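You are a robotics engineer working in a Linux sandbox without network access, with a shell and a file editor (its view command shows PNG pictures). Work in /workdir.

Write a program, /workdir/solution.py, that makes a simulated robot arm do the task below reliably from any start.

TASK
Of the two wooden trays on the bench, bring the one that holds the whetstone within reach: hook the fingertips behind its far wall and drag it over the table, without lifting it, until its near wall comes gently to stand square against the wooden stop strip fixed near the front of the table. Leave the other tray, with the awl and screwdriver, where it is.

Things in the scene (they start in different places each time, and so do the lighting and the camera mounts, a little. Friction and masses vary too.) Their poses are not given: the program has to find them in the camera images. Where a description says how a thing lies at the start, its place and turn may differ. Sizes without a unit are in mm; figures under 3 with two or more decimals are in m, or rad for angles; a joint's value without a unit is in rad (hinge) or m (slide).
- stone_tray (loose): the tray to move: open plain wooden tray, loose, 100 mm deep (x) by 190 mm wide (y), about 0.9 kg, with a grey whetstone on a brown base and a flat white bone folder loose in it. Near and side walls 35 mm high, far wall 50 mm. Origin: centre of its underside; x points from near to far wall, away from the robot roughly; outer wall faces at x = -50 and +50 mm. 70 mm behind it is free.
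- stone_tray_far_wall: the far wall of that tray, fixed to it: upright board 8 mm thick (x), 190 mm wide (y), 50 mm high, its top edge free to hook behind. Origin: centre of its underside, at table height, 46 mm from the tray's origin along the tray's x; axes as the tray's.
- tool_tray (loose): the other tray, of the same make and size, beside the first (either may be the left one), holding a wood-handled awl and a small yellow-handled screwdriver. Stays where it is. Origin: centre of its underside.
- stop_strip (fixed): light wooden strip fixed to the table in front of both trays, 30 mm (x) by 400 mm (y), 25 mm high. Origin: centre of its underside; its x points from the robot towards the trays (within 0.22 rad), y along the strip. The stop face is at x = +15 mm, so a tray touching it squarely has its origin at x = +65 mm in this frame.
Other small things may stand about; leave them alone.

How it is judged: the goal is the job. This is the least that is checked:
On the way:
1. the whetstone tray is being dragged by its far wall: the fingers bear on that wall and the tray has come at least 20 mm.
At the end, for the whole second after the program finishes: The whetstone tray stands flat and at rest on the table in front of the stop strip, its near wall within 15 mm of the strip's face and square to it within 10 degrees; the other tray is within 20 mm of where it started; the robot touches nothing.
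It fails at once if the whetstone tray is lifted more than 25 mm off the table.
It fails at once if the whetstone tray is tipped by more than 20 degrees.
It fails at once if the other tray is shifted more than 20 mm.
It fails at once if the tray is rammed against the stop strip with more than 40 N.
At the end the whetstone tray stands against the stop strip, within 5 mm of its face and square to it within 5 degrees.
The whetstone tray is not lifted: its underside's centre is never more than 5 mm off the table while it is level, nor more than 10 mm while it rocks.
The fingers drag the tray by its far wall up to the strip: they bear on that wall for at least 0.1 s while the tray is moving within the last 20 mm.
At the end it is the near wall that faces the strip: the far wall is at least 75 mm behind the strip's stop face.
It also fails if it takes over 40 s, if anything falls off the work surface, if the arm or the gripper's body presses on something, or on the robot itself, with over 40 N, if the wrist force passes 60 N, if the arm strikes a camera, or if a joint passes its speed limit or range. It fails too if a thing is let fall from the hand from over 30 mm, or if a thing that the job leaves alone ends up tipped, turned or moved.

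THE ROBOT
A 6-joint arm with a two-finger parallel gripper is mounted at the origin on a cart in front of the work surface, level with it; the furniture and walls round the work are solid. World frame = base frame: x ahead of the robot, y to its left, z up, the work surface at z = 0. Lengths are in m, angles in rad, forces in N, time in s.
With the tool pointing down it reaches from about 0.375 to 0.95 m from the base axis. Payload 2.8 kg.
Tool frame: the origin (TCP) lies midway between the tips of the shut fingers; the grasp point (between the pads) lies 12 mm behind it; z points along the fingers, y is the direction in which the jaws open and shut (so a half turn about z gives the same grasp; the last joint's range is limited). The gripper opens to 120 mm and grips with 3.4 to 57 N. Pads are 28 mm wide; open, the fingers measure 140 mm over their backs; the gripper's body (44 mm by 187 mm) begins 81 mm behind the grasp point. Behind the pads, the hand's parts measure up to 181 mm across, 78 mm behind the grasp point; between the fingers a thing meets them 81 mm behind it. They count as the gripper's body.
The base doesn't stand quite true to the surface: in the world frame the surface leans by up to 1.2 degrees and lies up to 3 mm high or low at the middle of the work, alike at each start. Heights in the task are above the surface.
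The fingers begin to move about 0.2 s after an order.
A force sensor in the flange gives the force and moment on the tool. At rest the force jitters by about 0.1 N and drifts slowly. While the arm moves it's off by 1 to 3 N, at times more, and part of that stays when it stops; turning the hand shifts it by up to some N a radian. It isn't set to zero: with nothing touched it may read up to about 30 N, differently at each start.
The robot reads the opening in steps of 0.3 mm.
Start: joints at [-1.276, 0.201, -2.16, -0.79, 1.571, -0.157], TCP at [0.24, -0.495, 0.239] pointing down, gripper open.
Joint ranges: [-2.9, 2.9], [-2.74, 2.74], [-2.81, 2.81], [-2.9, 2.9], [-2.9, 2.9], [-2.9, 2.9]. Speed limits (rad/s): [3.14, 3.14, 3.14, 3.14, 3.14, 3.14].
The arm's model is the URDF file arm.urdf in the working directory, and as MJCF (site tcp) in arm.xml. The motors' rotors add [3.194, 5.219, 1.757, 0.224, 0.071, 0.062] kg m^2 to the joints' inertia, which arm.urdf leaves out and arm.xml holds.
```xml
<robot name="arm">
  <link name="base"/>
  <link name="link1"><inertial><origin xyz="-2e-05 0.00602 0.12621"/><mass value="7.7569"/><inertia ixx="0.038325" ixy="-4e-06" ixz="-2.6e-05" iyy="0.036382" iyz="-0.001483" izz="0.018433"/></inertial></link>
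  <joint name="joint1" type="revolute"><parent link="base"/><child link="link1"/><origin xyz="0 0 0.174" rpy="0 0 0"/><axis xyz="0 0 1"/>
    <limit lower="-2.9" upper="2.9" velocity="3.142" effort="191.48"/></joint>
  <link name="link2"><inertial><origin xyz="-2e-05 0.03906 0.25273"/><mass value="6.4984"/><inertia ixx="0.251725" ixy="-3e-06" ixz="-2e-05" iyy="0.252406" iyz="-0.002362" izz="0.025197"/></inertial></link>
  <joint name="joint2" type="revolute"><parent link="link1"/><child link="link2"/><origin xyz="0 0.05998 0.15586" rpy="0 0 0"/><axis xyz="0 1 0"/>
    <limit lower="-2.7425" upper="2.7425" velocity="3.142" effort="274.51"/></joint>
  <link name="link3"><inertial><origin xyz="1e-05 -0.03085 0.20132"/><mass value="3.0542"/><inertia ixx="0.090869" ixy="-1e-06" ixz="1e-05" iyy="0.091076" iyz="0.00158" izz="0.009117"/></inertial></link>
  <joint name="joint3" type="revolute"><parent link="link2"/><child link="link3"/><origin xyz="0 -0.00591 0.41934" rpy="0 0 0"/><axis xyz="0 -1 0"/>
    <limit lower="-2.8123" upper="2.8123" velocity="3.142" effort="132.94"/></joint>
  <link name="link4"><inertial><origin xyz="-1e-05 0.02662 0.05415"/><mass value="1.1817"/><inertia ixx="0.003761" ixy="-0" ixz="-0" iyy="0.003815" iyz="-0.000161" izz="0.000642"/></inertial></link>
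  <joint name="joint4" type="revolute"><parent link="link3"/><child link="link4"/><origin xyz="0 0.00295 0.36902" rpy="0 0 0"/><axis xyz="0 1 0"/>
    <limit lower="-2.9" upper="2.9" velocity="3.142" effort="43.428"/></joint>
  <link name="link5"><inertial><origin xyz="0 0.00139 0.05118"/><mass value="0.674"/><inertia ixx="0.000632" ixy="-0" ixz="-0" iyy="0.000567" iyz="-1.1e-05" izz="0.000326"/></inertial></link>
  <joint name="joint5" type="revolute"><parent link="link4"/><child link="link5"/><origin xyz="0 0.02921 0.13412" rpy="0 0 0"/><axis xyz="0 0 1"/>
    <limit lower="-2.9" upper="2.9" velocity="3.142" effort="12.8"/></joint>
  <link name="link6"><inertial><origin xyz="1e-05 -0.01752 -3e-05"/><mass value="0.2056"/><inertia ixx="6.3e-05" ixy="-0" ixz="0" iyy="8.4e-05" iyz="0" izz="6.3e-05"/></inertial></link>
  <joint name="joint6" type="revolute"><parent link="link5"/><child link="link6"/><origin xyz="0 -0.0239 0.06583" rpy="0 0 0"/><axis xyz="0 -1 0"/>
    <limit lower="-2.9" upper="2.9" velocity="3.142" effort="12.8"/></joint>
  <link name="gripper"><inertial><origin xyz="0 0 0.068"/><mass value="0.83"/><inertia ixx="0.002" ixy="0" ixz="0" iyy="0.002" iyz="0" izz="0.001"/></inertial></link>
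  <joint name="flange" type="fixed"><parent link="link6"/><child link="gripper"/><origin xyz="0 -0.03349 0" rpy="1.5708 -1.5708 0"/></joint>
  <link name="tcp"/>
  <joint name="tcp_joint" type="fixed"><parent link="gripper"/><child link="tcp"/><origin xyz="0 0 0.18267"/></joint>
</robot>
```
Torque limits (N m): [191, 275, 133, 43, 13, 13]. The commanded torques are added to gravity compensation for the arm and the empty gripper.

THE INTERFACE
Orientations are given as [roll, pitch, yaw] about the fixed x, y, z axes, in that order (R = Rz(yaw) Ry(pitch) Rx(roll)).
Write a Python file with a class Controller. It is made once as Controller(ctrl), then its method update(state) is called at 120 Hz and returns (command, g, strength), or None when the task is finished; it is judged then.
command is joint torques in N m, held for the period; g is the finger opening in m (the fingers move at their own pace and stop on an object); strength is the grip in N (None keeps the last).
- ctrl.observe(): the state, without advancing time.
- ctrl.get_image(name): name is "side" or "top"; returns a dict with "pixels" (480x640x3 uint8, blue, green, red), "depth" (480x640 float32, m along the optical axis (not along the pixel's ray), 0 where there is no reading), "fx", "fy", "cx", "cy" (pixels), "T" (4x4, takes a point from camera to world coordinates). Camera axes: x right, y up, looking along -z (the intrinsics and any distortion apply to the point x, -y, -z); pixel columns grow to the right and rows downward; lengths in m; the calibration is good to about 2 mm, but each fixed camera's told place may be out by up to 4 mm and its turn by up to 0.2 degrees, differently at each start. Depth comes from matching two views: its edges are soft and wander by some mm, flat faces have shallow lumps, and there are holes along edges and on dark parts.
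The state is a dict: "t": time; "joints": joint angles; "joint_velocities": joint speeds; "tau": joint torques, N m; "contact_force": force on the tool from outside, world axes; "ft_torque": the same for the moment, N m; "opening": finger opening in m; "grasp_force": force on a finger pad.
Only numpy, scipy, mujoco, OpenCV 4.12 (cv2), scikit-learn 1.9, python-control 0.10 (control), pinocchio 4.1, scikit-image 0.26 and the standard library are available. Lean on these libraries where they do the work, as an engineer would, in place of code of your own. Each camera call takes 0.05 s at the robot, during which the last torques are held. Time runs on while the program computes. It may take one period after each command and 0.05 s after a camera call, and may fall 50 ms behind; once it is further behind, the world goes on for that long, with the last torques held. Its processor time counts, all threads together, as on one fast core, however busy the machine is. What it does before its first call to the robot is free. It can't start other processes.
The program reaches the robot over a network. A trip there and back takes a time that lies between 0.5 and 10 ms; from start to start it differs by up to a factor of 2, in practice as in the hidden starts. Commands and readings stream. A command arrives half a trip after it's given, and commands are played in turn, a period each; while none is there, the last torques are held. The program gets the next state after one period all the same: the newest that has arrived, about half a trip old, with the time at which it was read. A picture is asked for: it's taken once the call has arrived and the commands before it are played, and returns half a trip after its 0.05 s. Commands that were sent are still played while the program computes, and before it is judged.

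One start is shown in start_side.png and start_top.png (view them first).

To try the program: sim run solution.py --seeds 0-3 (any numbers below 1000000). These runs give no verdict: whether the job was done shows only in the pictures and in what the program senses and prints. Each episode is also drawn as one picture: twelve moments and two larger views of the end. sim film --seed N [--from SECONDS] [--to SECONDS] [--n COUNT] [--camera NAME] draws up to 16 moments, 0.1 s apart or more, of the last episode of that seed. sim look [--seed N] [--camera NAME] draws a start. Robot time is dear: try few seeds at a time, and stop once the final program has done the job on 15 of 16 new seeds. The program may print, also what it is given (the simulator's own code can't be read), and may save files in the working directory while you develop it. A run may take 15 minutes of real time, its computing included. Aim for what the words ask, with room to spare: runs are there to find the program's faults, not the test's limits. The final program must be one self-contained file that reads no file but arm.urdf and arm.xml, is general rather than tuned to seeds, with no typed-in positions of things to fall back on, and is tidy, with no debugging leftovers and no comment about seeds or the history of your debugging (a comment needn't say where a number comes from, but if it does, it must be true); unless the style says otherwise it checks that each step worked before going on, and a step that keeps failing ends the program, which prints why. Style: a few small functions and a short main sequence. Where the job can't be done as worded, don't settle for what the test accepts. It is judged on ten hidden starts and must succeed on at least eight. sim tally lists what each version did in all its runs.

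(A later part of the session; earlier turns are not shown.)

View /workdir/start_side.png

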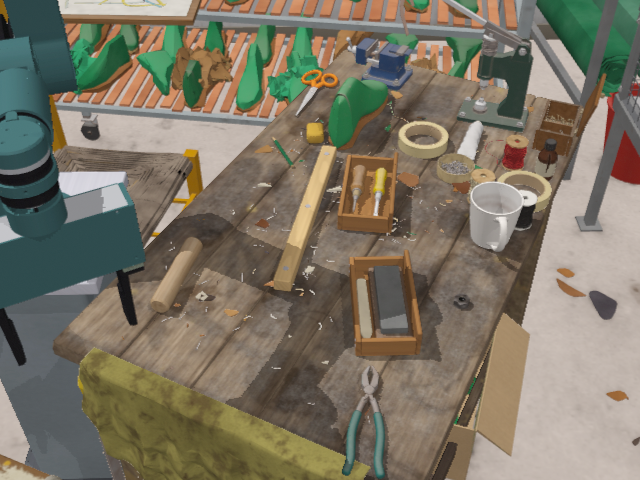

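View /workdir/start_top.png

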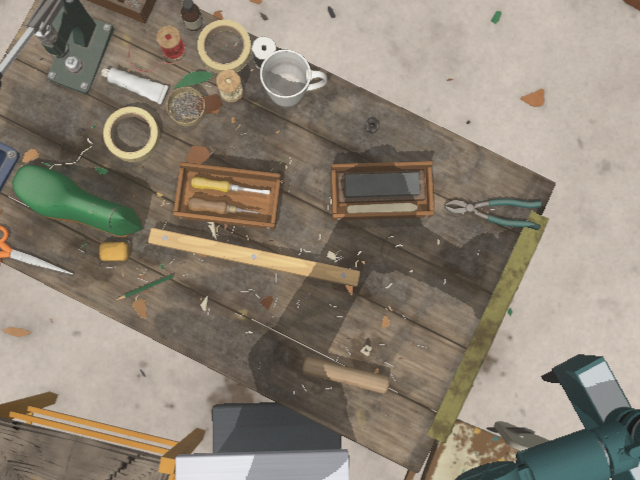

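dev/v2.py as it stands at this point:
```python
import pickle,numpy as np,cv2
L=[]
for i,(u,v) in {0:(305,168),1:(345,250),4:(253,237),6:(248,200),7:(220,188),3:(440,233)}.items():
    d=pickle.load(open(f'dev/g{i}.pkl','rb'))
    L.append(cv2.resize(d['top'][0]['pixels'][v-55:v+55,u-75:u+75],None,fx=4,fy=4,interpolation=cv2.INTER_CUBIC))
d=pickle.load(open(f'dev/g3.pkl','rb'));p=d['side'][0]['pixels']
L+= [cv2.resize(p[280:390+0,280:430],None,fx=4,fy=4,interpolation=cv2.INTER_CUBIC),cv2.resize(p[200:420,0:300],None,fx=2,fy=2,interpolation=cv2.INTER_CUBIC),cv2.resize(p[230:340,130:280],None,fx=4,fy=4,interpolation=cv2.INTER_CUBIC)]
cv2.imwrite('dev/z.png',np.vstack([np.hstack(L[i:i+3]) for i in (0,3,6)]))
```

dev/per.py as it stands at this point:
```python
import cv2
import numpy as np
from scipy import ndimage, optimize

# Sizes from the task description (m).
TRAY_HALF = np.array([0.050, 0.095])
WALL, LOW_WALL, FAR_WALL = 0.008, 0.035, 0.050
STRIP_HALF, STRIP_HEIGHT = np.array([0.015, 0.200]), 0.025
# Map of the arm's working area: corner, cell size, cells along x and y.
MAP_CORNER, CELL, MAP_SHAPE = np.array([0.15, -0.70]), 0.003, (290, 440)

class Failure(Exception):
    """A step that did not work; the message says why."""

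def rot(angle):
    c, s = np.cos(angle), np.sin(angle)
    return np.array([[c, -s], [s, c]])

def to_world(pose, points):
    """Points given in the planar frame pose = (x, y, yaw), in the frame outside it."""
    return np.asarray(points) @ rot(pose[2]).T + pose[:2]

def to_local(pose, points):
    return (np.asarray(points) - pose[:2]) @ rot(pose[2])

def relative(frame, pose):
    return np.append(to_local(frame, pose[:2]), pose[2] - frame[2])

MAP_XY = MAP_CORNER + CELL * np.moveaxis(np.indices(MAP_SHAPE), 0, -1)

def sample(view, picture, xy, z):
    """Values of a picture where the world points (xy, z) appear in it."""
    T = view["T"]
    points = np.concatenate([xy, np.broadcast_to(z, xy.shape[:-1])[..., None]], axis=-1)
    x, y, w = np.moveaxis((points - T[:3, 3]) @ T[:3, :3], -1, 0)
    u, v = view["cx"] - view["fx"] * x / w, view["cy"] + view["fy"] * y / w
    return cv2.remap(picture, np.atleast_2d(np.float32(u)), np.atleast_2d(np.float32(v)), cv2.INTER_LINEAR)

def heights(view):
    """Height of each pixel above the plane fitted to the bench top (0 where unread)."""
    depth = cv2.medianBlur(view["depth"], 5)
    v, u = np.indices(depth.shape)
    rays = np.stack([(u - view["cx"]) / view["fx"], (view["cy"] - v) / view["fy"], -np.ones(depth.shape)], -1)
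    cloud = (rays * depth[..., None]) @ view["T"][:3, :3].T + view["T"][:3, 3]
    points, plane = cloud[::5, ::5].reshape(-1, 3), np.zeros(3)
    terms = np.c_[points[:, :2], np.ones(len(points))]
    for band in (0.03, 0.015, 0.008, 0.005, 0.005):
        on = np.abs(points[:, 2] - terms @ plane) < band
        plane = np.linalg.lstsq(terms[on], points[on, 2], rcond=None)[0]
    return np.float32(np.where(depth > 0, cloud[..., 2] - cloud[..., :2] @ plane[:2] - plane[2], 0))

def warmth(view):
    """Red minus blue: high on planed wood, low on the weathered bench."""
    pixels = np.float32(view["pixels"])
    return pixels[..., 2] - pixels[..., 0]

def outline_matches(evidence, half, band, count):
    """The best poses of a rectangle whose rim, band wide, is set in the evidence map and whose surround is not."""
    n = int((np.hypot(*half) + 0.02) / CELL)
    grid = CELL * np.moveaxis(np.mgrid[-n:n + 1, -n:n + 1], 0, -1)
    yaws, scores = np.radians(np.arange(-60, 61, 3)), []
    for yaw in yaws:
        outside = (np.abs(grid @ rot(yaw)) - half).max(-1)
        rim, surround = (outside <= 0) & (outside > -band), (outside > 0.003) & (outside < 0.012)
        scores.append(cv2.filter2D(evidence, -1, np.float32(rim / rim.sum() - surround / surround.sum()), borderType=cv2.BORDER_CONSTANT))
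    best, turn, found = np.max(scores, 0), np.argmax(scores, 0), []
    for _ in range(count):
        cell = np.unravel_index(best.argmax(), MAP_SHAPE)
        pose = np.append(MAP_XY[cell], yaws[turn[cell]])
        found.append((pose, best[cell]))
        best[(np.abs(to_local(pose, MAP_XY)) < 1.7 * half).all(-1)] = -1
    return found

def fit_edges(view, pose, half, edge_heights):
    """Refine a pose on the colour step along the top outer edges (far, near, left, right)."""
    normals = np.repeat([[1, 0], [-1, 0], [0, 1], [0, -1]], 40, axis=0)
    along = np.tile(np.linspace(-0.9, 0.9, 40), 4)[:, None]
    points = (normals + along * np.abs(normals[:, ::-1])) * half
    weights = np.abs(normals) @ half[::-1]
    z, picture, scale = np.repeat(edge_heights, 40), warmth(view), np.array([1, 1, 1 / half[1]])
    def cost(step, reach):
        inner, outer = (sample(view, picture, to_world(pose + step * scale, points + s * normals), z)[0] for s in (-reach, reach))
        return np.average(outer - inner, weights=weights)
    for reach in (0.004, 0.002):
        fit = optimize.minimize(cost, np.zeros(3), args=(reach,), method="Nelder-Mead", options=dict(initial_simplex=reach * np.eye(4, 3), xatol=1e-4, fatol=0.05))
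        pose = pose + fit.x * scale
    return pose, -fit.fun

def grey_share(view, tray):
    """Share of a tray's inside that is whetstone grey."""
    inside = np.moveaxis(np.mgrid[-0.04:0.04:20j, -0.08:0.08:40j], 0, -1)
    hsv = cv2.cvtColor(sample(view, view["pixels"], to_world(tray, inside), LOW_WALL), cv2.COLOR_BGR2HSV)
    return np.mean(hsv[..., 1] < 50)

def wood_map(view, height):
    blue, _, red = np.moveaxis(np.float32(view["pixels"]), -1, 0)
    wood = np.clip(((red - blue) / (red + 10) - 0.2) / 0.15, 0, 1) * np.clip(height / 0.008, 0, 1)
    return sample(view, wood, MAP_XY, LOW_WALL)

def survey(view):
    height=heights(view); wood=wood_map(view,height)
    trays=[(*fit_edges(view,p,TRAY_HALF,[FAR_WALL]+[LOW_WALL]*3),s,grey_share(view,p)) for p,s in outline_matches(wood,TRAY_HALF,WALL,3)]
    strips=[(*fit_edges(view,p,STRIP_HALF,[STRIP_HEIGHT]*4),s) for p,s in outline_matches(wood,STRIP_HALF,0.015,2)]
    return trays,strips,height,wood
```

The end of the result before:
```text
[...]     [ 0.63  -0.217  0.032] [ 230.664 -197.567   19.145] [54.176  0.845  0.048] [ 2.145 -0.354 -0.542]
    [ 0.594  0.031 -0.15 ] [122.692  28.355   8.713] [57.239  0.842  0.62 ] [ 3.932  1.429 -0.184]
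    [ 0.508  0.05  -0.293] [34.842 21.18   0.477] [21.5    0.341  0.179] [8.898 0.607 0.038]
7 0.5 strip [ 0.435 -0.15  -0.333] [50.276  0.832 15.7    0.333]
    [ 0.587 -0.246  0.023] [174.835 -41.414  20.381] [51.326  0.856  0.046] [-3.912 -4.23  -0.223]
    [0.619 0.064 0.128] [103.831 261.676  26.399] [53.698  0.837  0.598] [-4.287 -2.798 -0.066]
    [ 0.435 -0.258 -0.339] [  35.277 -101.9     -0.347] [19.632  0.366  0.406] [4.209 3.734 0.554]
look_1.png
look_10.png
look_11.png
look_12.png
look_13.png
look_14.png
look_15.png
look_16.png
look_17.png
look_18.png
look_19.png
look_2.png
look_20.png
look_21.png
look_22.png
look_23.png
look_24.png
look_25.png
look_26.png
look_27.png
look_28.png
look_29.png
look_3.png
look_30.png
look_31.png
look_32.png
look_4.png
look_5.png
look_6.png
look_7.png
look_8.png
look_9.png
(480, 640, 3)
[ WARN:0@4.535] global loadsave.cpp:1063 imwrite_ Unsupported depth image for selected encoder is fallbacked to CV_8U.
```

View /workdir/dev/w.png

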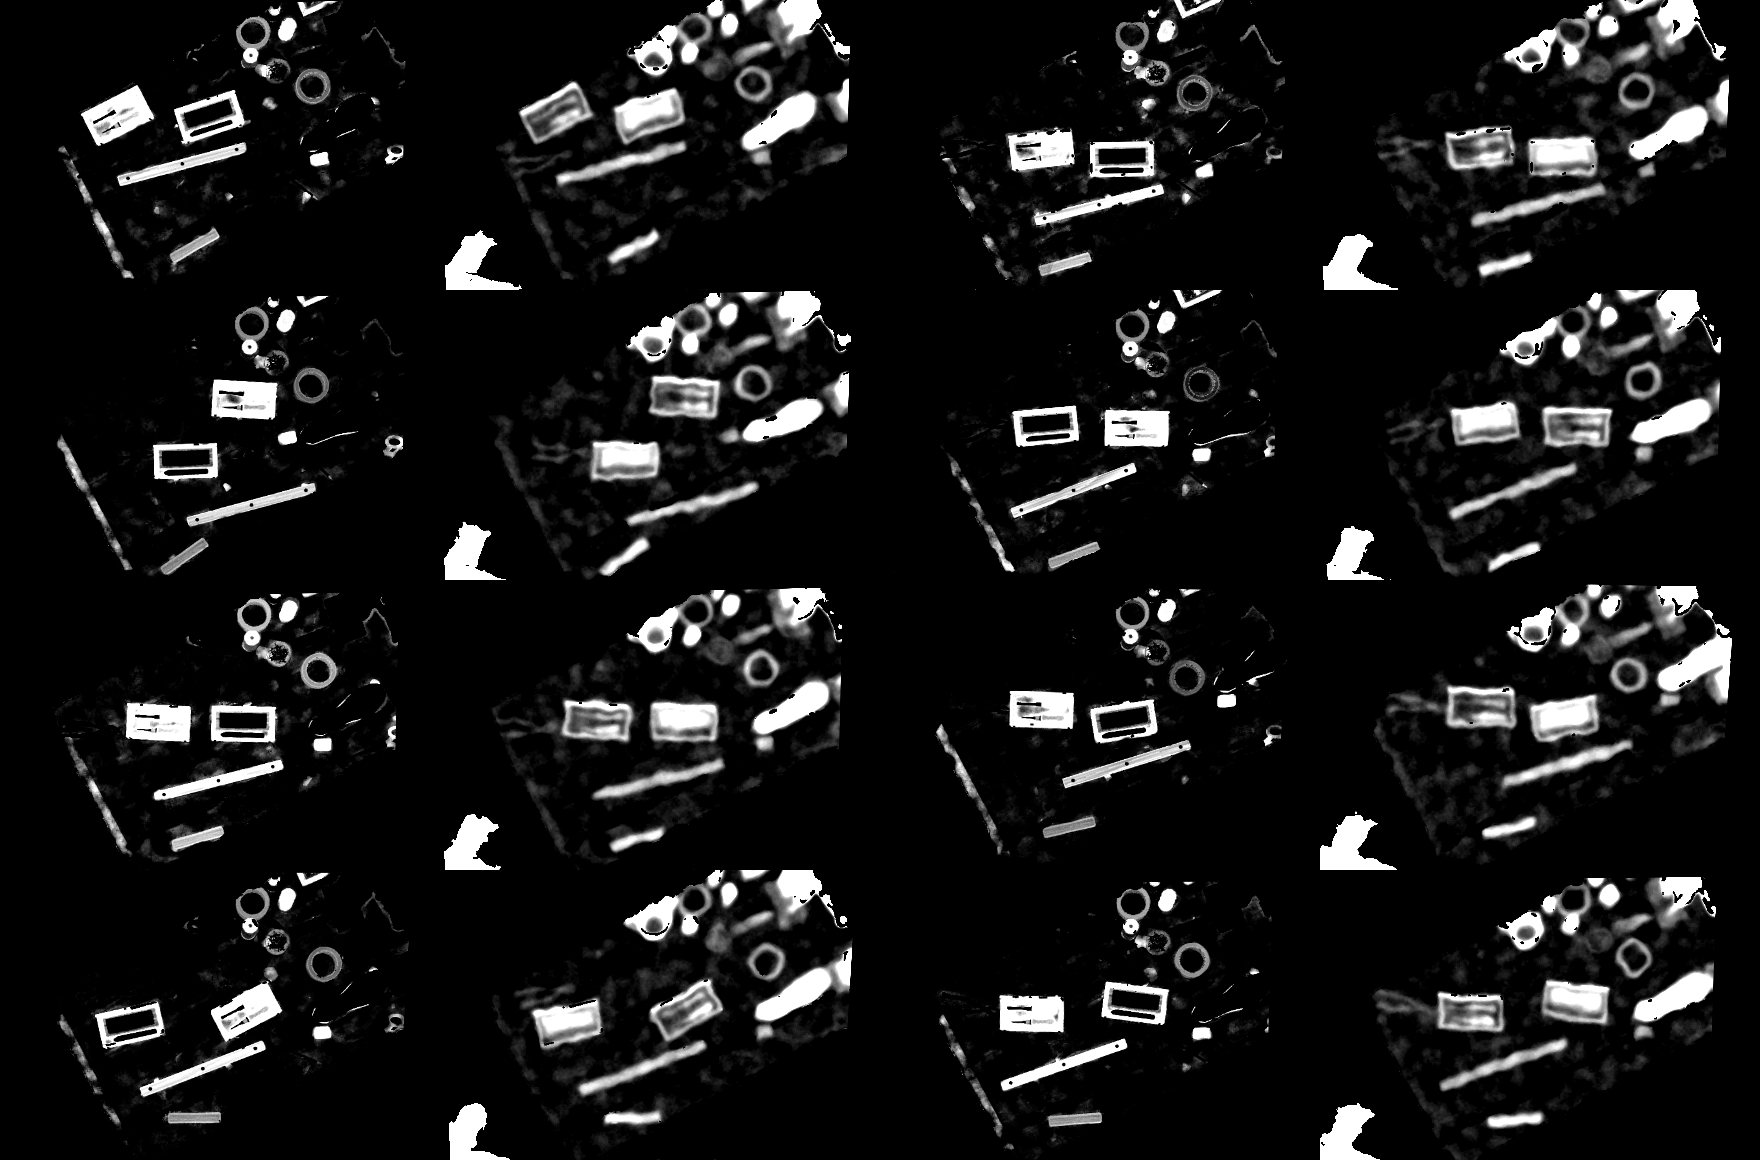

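```bash
cd /workdir; cat > dev/t2.py <<'E'
import pickle,time,sys
from per import *
np.set_printoptions(precision=0,suppress=True)
v=pickle.load(open(f'dev/g0.pkl','rb'))['top'][0]
L=[]
for i in range(1,33):
    v['pixels']=cv2.imread(f'pics/look_{i}.png')
    wood=wood_map(v,np.ones((480,640),'f4'))
    tr=[(fit_edges(v,p,TRAY_HALF,[FAR_WALL]+[LOW_WALL]*3)[0],grey_share(v,p)) for p,s in outline_matches(wood,TRAY_HALF,WALL,2)]
    tr.sort(key=lambda a:-a[1])
    p,s=outline_matches(wood,STRIP_HALF,.015,1)[0];st=fit_edges(v,p,STRIP_HALF,[.025]*4)[0]
    k=[1e3,1e3,57.3]
    print(i+7,st*k,'stone',relative(st,tr[0][0])*k,'tool',relative(st,tr[1][0])*k,tr[0][0]*k)
    im=v['pixels'][40:380,100:580].copy();cv2.putText(im,str(i+7),(5,330),0,1,(255,255,255),2);L.append(im)
for k in (0,1): cv2.imwrite(f'dev/l{k}.png',np.vstack([np.hstack(L[i:i+4]) for i in range(16*k,16*k+16,4)]))
E
python3 dev/t2.py
```

View /workdir/dev/l0.png

View /workdir/dev/l1.png

```text
8 [ 387. -434.   62.] stone [608.  63. -62.] tool [290. -85. -71.] [614. 133.   0.]
9 [ 385. -446.   60.] stone [444.  94. -66.] tool [ 285. -104.  -67.] [527. -15.  -6.]
10 [ 400. -410.   62.] stone [284. -26. -69.] tool [517.  62. -65.] [ 556. -171.   -7.]
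11 [ 363. -442.   60.] stone [451.  21. -75.] tool [ 254. -194.  -77.] [568. -39. -15.]
12 [ 337. -393.   59.] stone [332. -90. -64.] tool [530.  21. -59.] [ 585. -156.   -5.]
13 [ 412. -450.   61.] stone [521.  14. -65.] tool [228. -49. -74.] [650.  14.  -3.]
14 [451. -38. -14.] stone [133.  65.   4.] tool [ 166. -178.    9.] [595.  -9. -11.]
15 [ 391. -449.   61.] stone [439.  47. -84.] tool [ 330. -117.  -75.] [564. -43. -23.]
16 [ 395. -439.   61.] stone [295. -87. -56.] tool [576.  26. -52.] [ 616. -224.    4.]
17 [ 408. -446.   62.] stone [435. -12. -85.] tool [195. -58. -75.] [625. -69. -24.]
18 [ 390. -442.   61.] stone [553.  93. -58.] tool [283. -72. -70.] [577.  87.   3.]
19 [ 372. -145.  -21.] stone [118. 267.  10.] tool [232.  46.  14.] [578.  62. -11.]
20 [439. -63. -14.] stone [126. -70.  21.] tool [158. 175.   7.] [ 543. -162.    7.]
21 [ 329. -394.   59.] stone [317. -23. -64.] tool [534.  64. -67.] [ 511. -134.   -4.]
22 [ 363. -431.   60.] stone [305. -90. -71.] tool [525. -38. -83.] [ 594. -213.  -11.]
23 [ 385. -406.   59.] stone [320. -93. -61.] tool [520.  40. -72.] [ 628. -179.   -2.]
24 [ 398. -450.   60.] stone [520.  21. -66.] tool [273. -93. -64.] [637.  12.  -6.]
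25 [ 364. -401.   60.] stone [225.  -4. -69.] tool [487.  39. -51.] [ 481. -209.   -9.]
26 [ 329. -397.   61.] stone [ 311. -102.  -55.] tool [566. -32. -68.] [ 570. -176.    6.]
27 [ 393. -409.   59.] stone [478. -37. -65.] tool [ 251. -102.  -77.] [668. -17.  -5.]
28 [399. -59. -15.] stone [ 235. -118.   13.] tool [163. 177.  28.] [ 596. -233.   -2.]
29 [ 325. -411.   60.] stone [ 249. -115.  -69.] tool [496.  10. -77.] [ 548. -251.   -9.]
30 [ 392. -435.   60.] stone [364. -83. -53.] tool [561.  24. -50.] [ 647. -163.    6.]
31 [ 339. -393.   61.] stone [547. -27. -57.] tool [ 258. -145.  -71.] [632.  70.   4.]
32 [ 330. -392.   61.] stone [ 255. -139.  -73.] tool [500. -13. -93.] [ 576. -238.  -13.]
33 [ 367. -449.   61.] stone [345.   5. -68.] tool [560.  64. -66.] [ 531. -145.   -7.]
34 [ 410. -437.   62.] stone [479.  84. -74.] tool [287. -72. -58.] [561.  26. -12.]
35 [ 382. -430.   60.] stone [330. -22. -57.] tool [583.  52. -45.] [ 564. -154.    3.]
36 [ 375. -449.   61.] stone [598.  13. -63.] tool [300. -72. -77.] [653.  81.  -2.]
37 [ 369. -434.   60.] stone [283. -17. -59.] tool [550.  22. -61.] [ 527. -199.    1.]
38 [ 373. -448.   60.] stone [206. -15. -70.] tool [513.  76. -69.] [ 488. -276.   -9.]
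39 [ 377. -433.   61.] stone [246. -97. -64.] tool [527.   9. -80.] [ 581. -264.   -3.]
```

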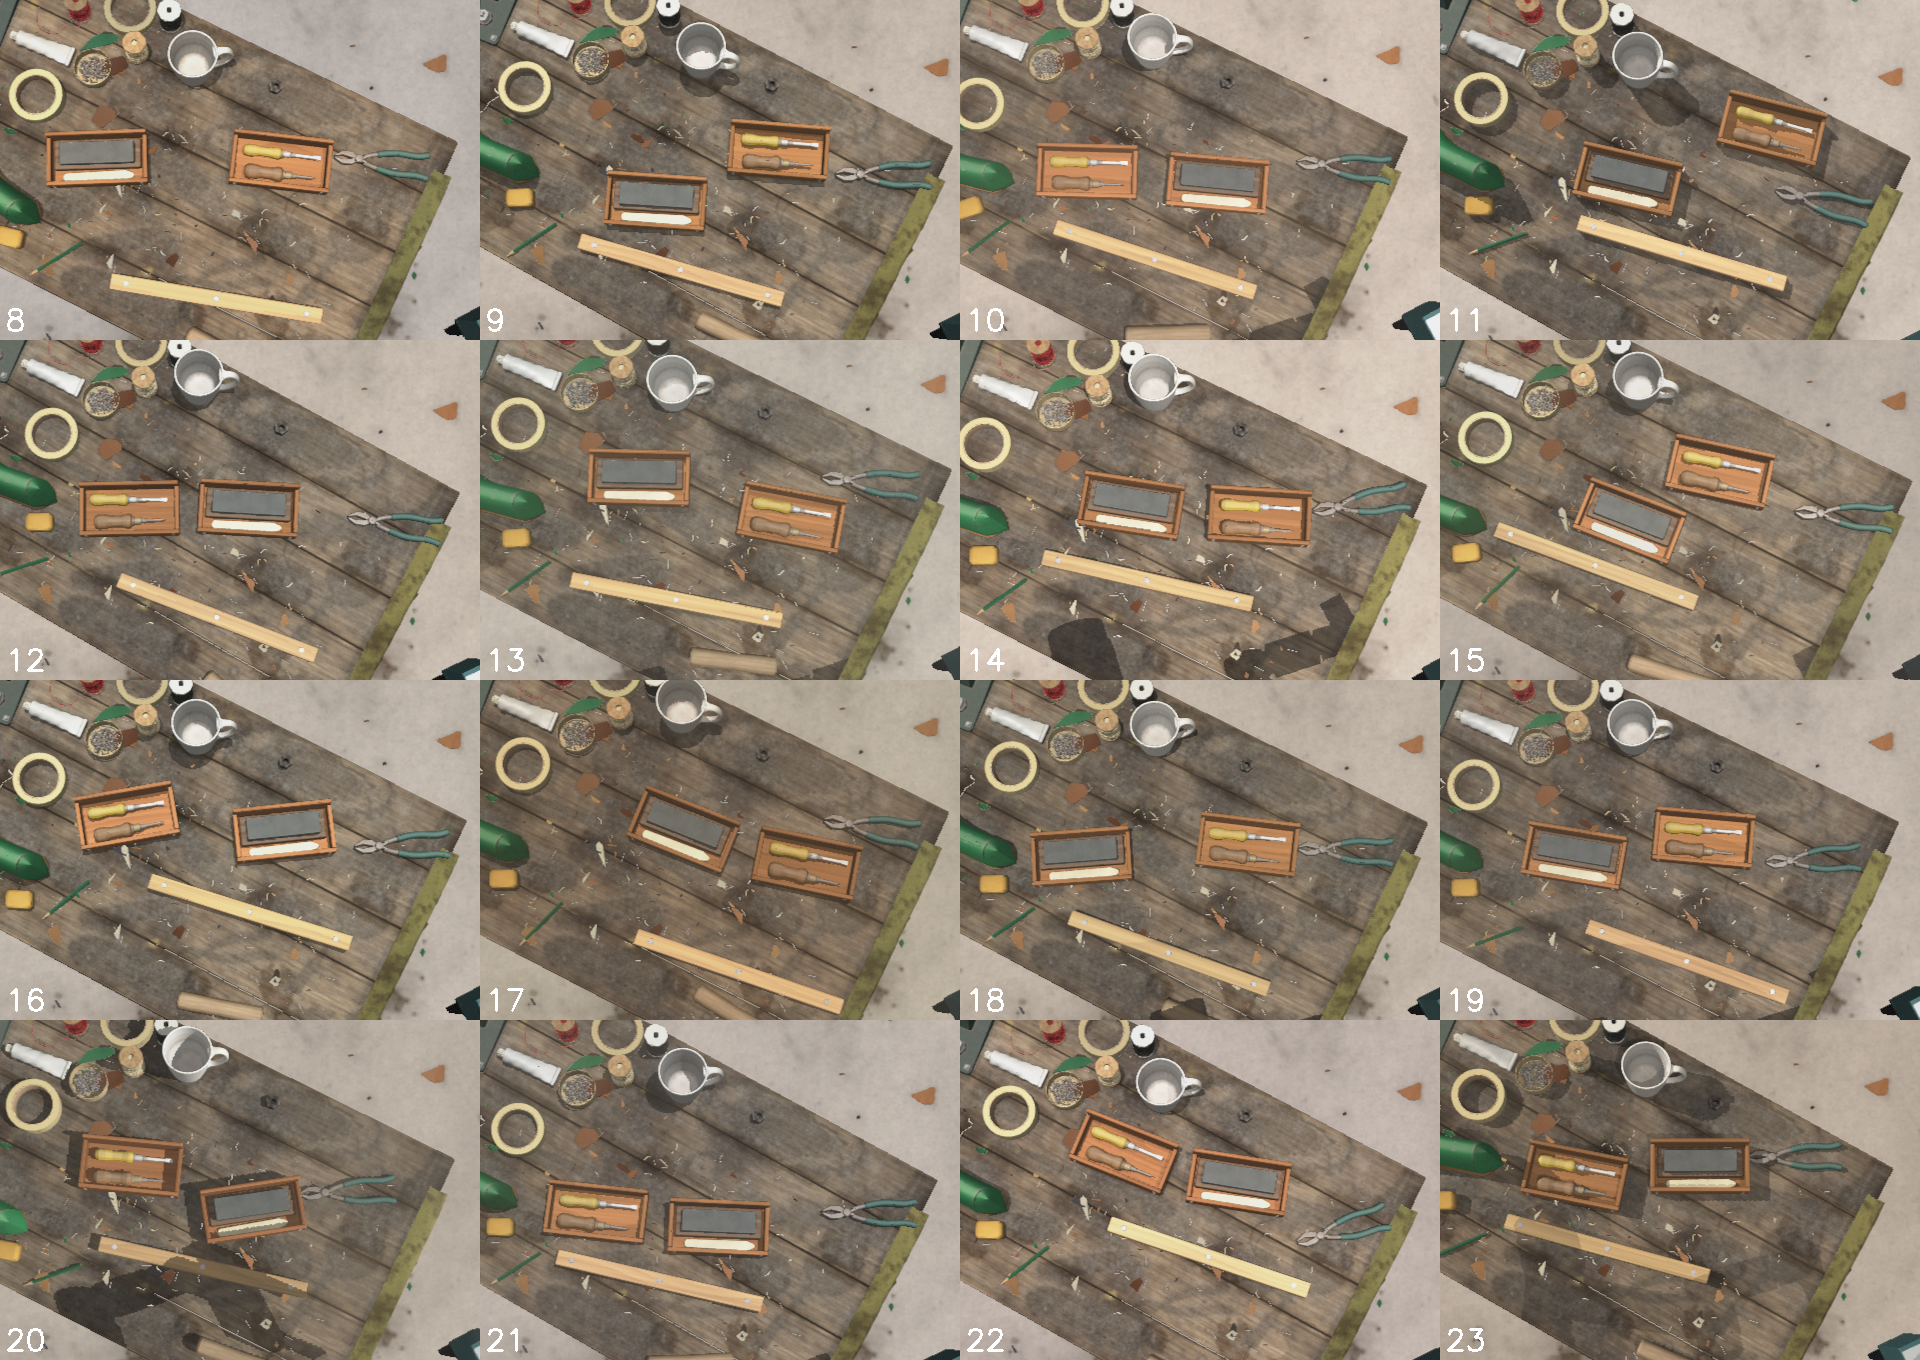

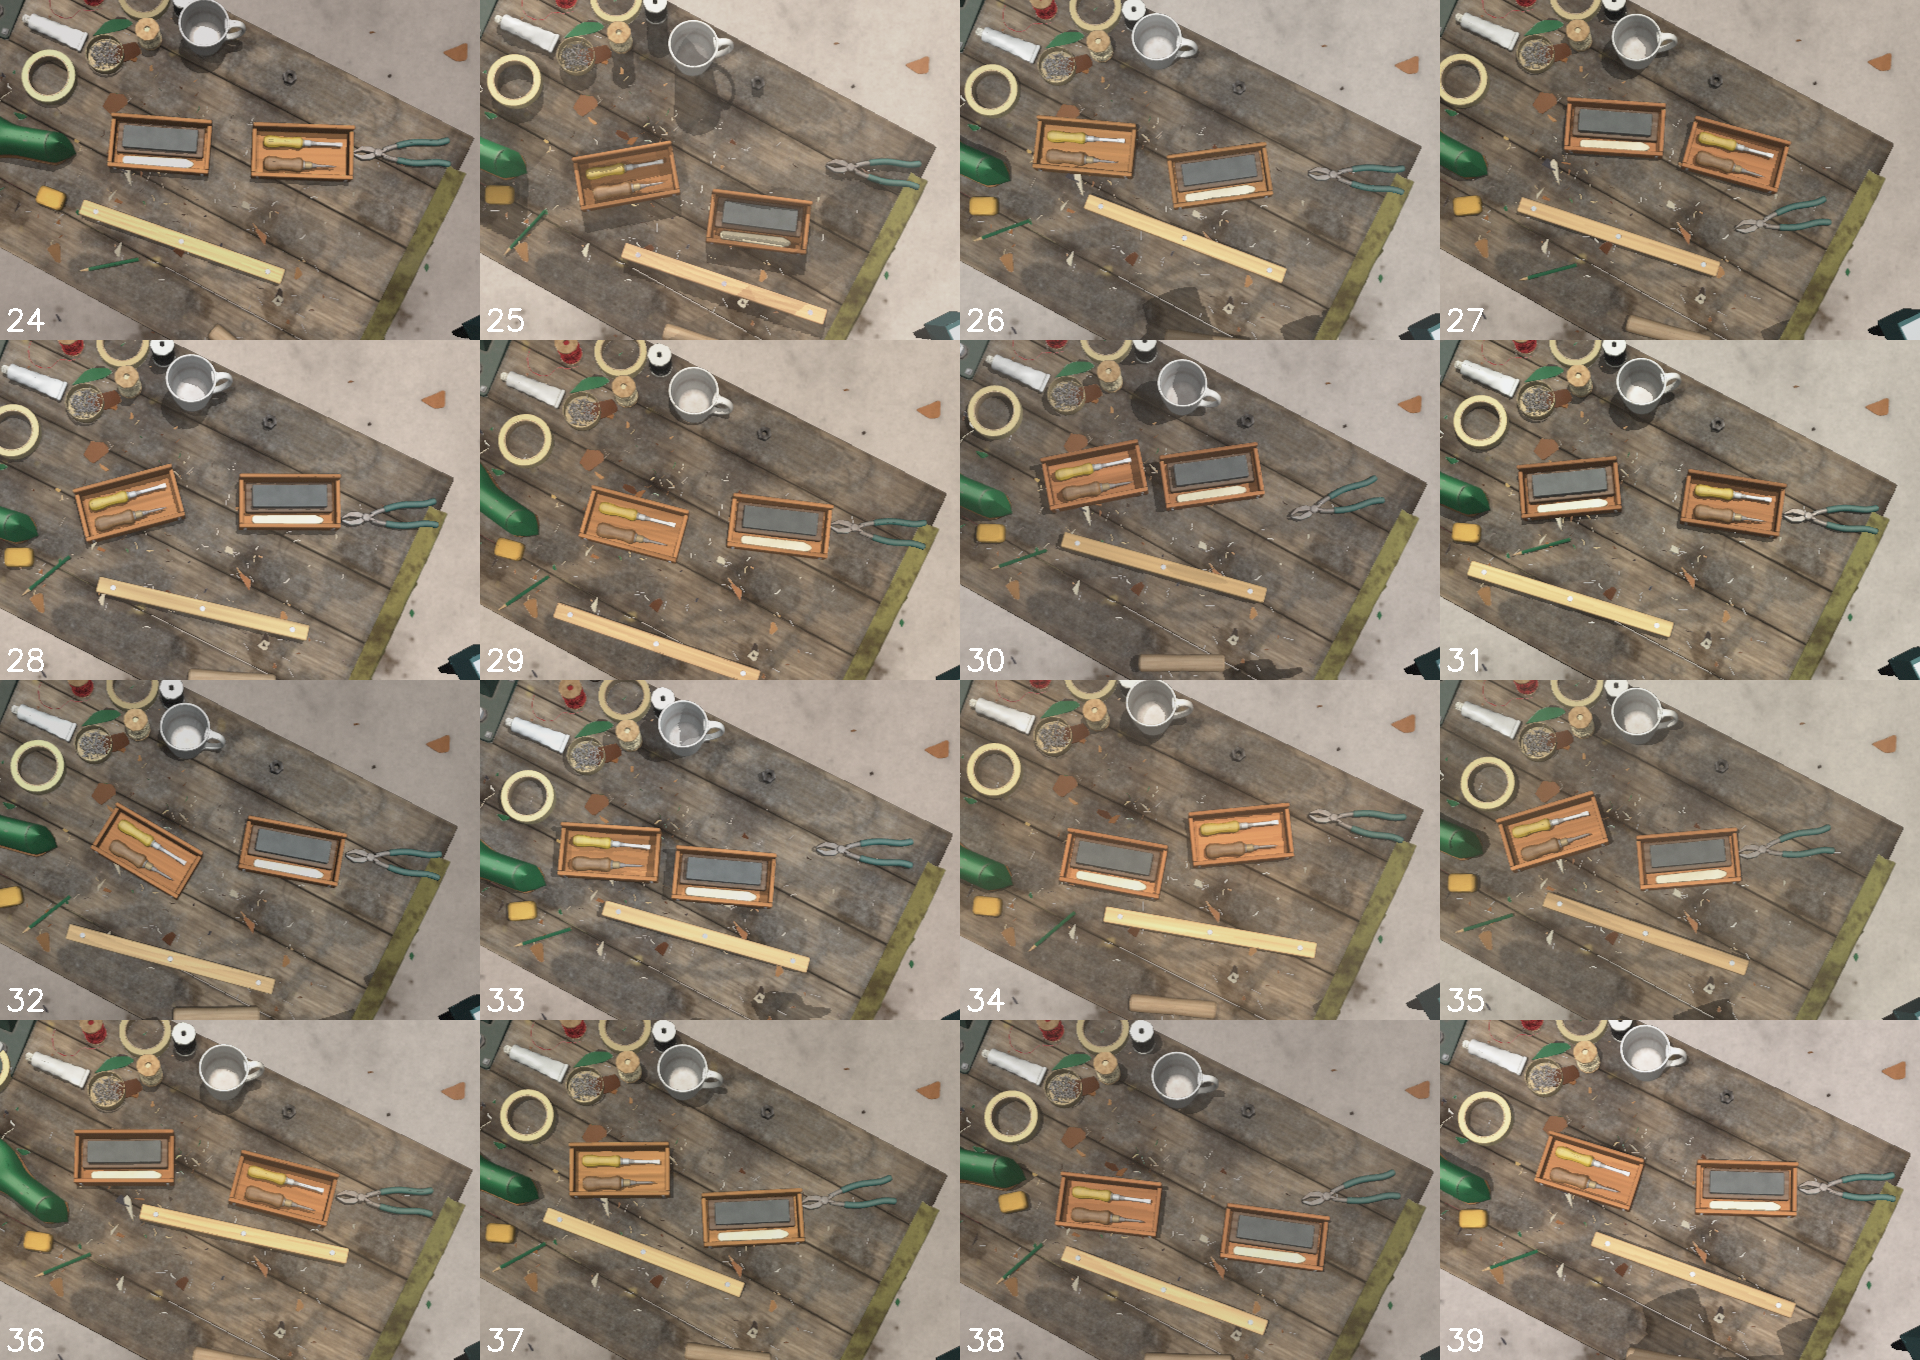

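```bash
cd /workdir; sed -i 's/np.arange(-60, 61, 3)/np.arange(-42, 43, 3)/' dev/per.py; python3 dev/t2.py; cat > dev/t3.py <<'E'
import pickle
from per import *
np.set_printoptions(precision=1,suppress=True)
def plane(view):
    depth = cv2.medianBlur(view["depth"], 5)
    v, u = np.indices(depth.shape)
    rays = np.stack([(u - view["cx"]) / view["fx"], (view["cy"] - v) / view["fy"], -np.ones(depth.shape)], -1)
    cloud = (rays * depth[..., None]) @ view["T"][:3, :3].T + view["T"][:3, 3]
    points, plane = cloud[::5, ::5].reshape(-1, 3), np.zeros(3)
    terms = np.c_[points[:, :2]-[.55,-.08], np.ones(len(points))]
    for band in (0.03, 0.015, 0.008, 0.005, 0.005):
        on = np.abs(points[:, 2] - terms @ plane) < band
        plane = np.linalg.lstsq(terms[on], points[on, 2], rcond=None)[0]
    return plane*1e3
L=[]
for i in range(8):
    d=pickle.load(open(f'dev/g{i}.pkl','rb'))
    print(i,plane(d['top'][0]),plane(d['top'][1]),plane(d['side'][0]))
    if i in(0,1,3,6):
        H=[sample(v,heights(v),MAP_XY,0.005) for v in d['top']+d['side'][:1]]
        L.append(np.hstack([cv2.applyColorMap(np.clip((h[::-1,::-1]+.005)/.025*255,0,255).astype('u1'),cv2.COLORMAP_TURBO) for h in H]+[sample(d['top'][0],d['top'][0]['pixels'],MAP_XY,0.005)[::-1,::-1]]))
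cv2.imwrite('dev/w.png',np.vstack(L))
E
python3 dev/t3.py
```

View /workdir/dev/w.png

```text
8 [196. 359. -15.] stone [ 462. -112.   15.] tool [ 534. -455.    6.] [614. 133.   0.]
9 [396. -59. -18.] stone [111.  81.  12.] tool [ 270. -117.   11.] [527. -15.  -6.]
10 [416. -47. -20.] stone [173. -70.  13.] tool [119. 173.  16.] [ 556. -171.   -7.]
11 [ 426. -136.  -18.] stone [105. 136.   3.] tool [277. -99.   2.] [568. -39. -15.]
12 [381. -89. -23.] stone [214.  17.  18.] tool [133. 229.  22.] [ 585. -156.   -5.]
13 [415. -51. -13.] stone [215. 114.   9.] tool [ 195. -185.   -0.] [650.  14.  -3.]
14 [451. -38. -14.] stone [133.  65.   4.] tool [ 166. -178.    9.] [595.  -9. -11.]
15 [483.  27. -22.] stone [102. -34.  -1.] tool [ 251. -163.    8.] [564. -43. -23.]
16 [ 464. -154.  -19.] stone [167. -17.  23.] tool [105. 279.  28.] [ 616. -224.    4.]
17 [208. 310. -15.] stone [ 502. -255.   -8.] tool [ 493. -499.    2.] [625. -69. -24.]
18 [390. -73. -22.] stone [115. 217.  24.] tool [244. -72.  13.] [577.  87.   3.]
19 [ 372. -145.  -21.] stone [118. 267.  10.] tool [232.  46.  14.] [578.  62. -11.]
20 [439. -63. -14.] stone [126. -70.  21.] tool [158. 175.   7.] [ 543. -162.    7.]
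21 [414. -19. -15.] stone [123. -86.  10.] tool [100. 147.   7.] [ 511. -134.   -4.]
22 [200. 315. -17.] stone [ 533. -388.    6.] tool [ 532. -161.   -7.] [ 594. -213.  -11.]
23 [476.   4. -17.] stone [ 199. -130.   15.] tool [117.  96.   4.] [ 628. -179.   -2.]
24 [452. -21. -21.] stone [162.  97.  15.] tool [ 236. -164.   17.] [637.  12.  -6.]
25 [ 368. -138.  -20.] stone [130. -27.  11.] tool [135. 238.  28.] [ 481. -209.   -9.]
26 [ 454. -106.  -22.] stone [134. -21.  28.] tool [ 96. 240.  15.] [ 570. -176.    6.]
27 [457. -26. -20.] stone [196.  80.  14.] tool [ 217. -155.    2.] [668. -17.  -5.]
28 [399. -59. -15.] stone [ 235. -118.   13.] tool [163. 177.  28.] [ 596. -233.   -2.]
29 [334. -11. -20.] stone [ 284. -151.   11.] tool [200. 112.   3.] [ 548. -251.   -9.]
30 [476. -66. -17.] stone [192. -42.  24.] tool [134. 174.  27.] [ 647. -163.    6.]
31 [421.  74. -19.] stone [201.  64.  22.] tool [ 263. -242.    8.] [632.  70.   4.]
32 [381.  -1. -17.] stone [ 255. -171.    4.] tool [186.  96. -16.] [ 576. -238.  -13.]
33 [ 420. -106.  -17.] stone [118.  -4.  10.] tool [104. 218.  12.] [ 531. -145.   -7.]
34 [213. 315. -15.] stone [ 411. -188.    3.] tool [ 520. -411.   19.] [561.  26. -12.]
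35 [427. -68. -21.] stone [159. -32.  24.] tool [126. 230.  36.] [ 564. -154.    3.]
36 [ 500. -143.  -14.] stone [ 95. 254.  12.] tool [100. -56.  -2.] [653.  81.  -2.]
37 [470.  11. -23.] stone [ 134. -171.   24.] tool [130.  98.  21.] [ 527. -199.    1.]
38 [394. -68. -22.] stone [ 165. -158.   13.] tool [115. 157.  14.] [ 488. -276.   -9.]
39 [ 422. -157.  -22.] stone [188. -41.  18.] tool [118. 251.   2.] [ 581. -264.   -3.]
0 [-0.5  7.9 -0.1] [-0.9  7.8 -0.4] [ 1.8 11.1  1.5]
1 [-5.9  5.  -1.9] [-6.5  4.9 -2. ] [-2.7  3.9  0.6]
2 [-4.   9.7 -8.1] [-4.1 10.4 -8.1] [-3.5  6.6 -7.1]
3 [-3.6  6.3 -9.5] [-3.   6.6 -9.4] [-7.1 10.3 -6.4]
4 [ -3.6   7.9 -16.1] [ -4.7   9.  -16.2] [-4.3  9.8  7.7]
5 [-4.6  6.1 -5.4] [-5.2  5.9 -5.5] [-3.8 10.4 -0.8]
6 [-0.4  4.8 -4.7] [-0.7  4.8 -4.8] [-0.7  7.9  1.8]
7 [ 0.4  9.4 -5. ] [-0.   9.5 -5.1] [-1.6  7.  -4.8]
```

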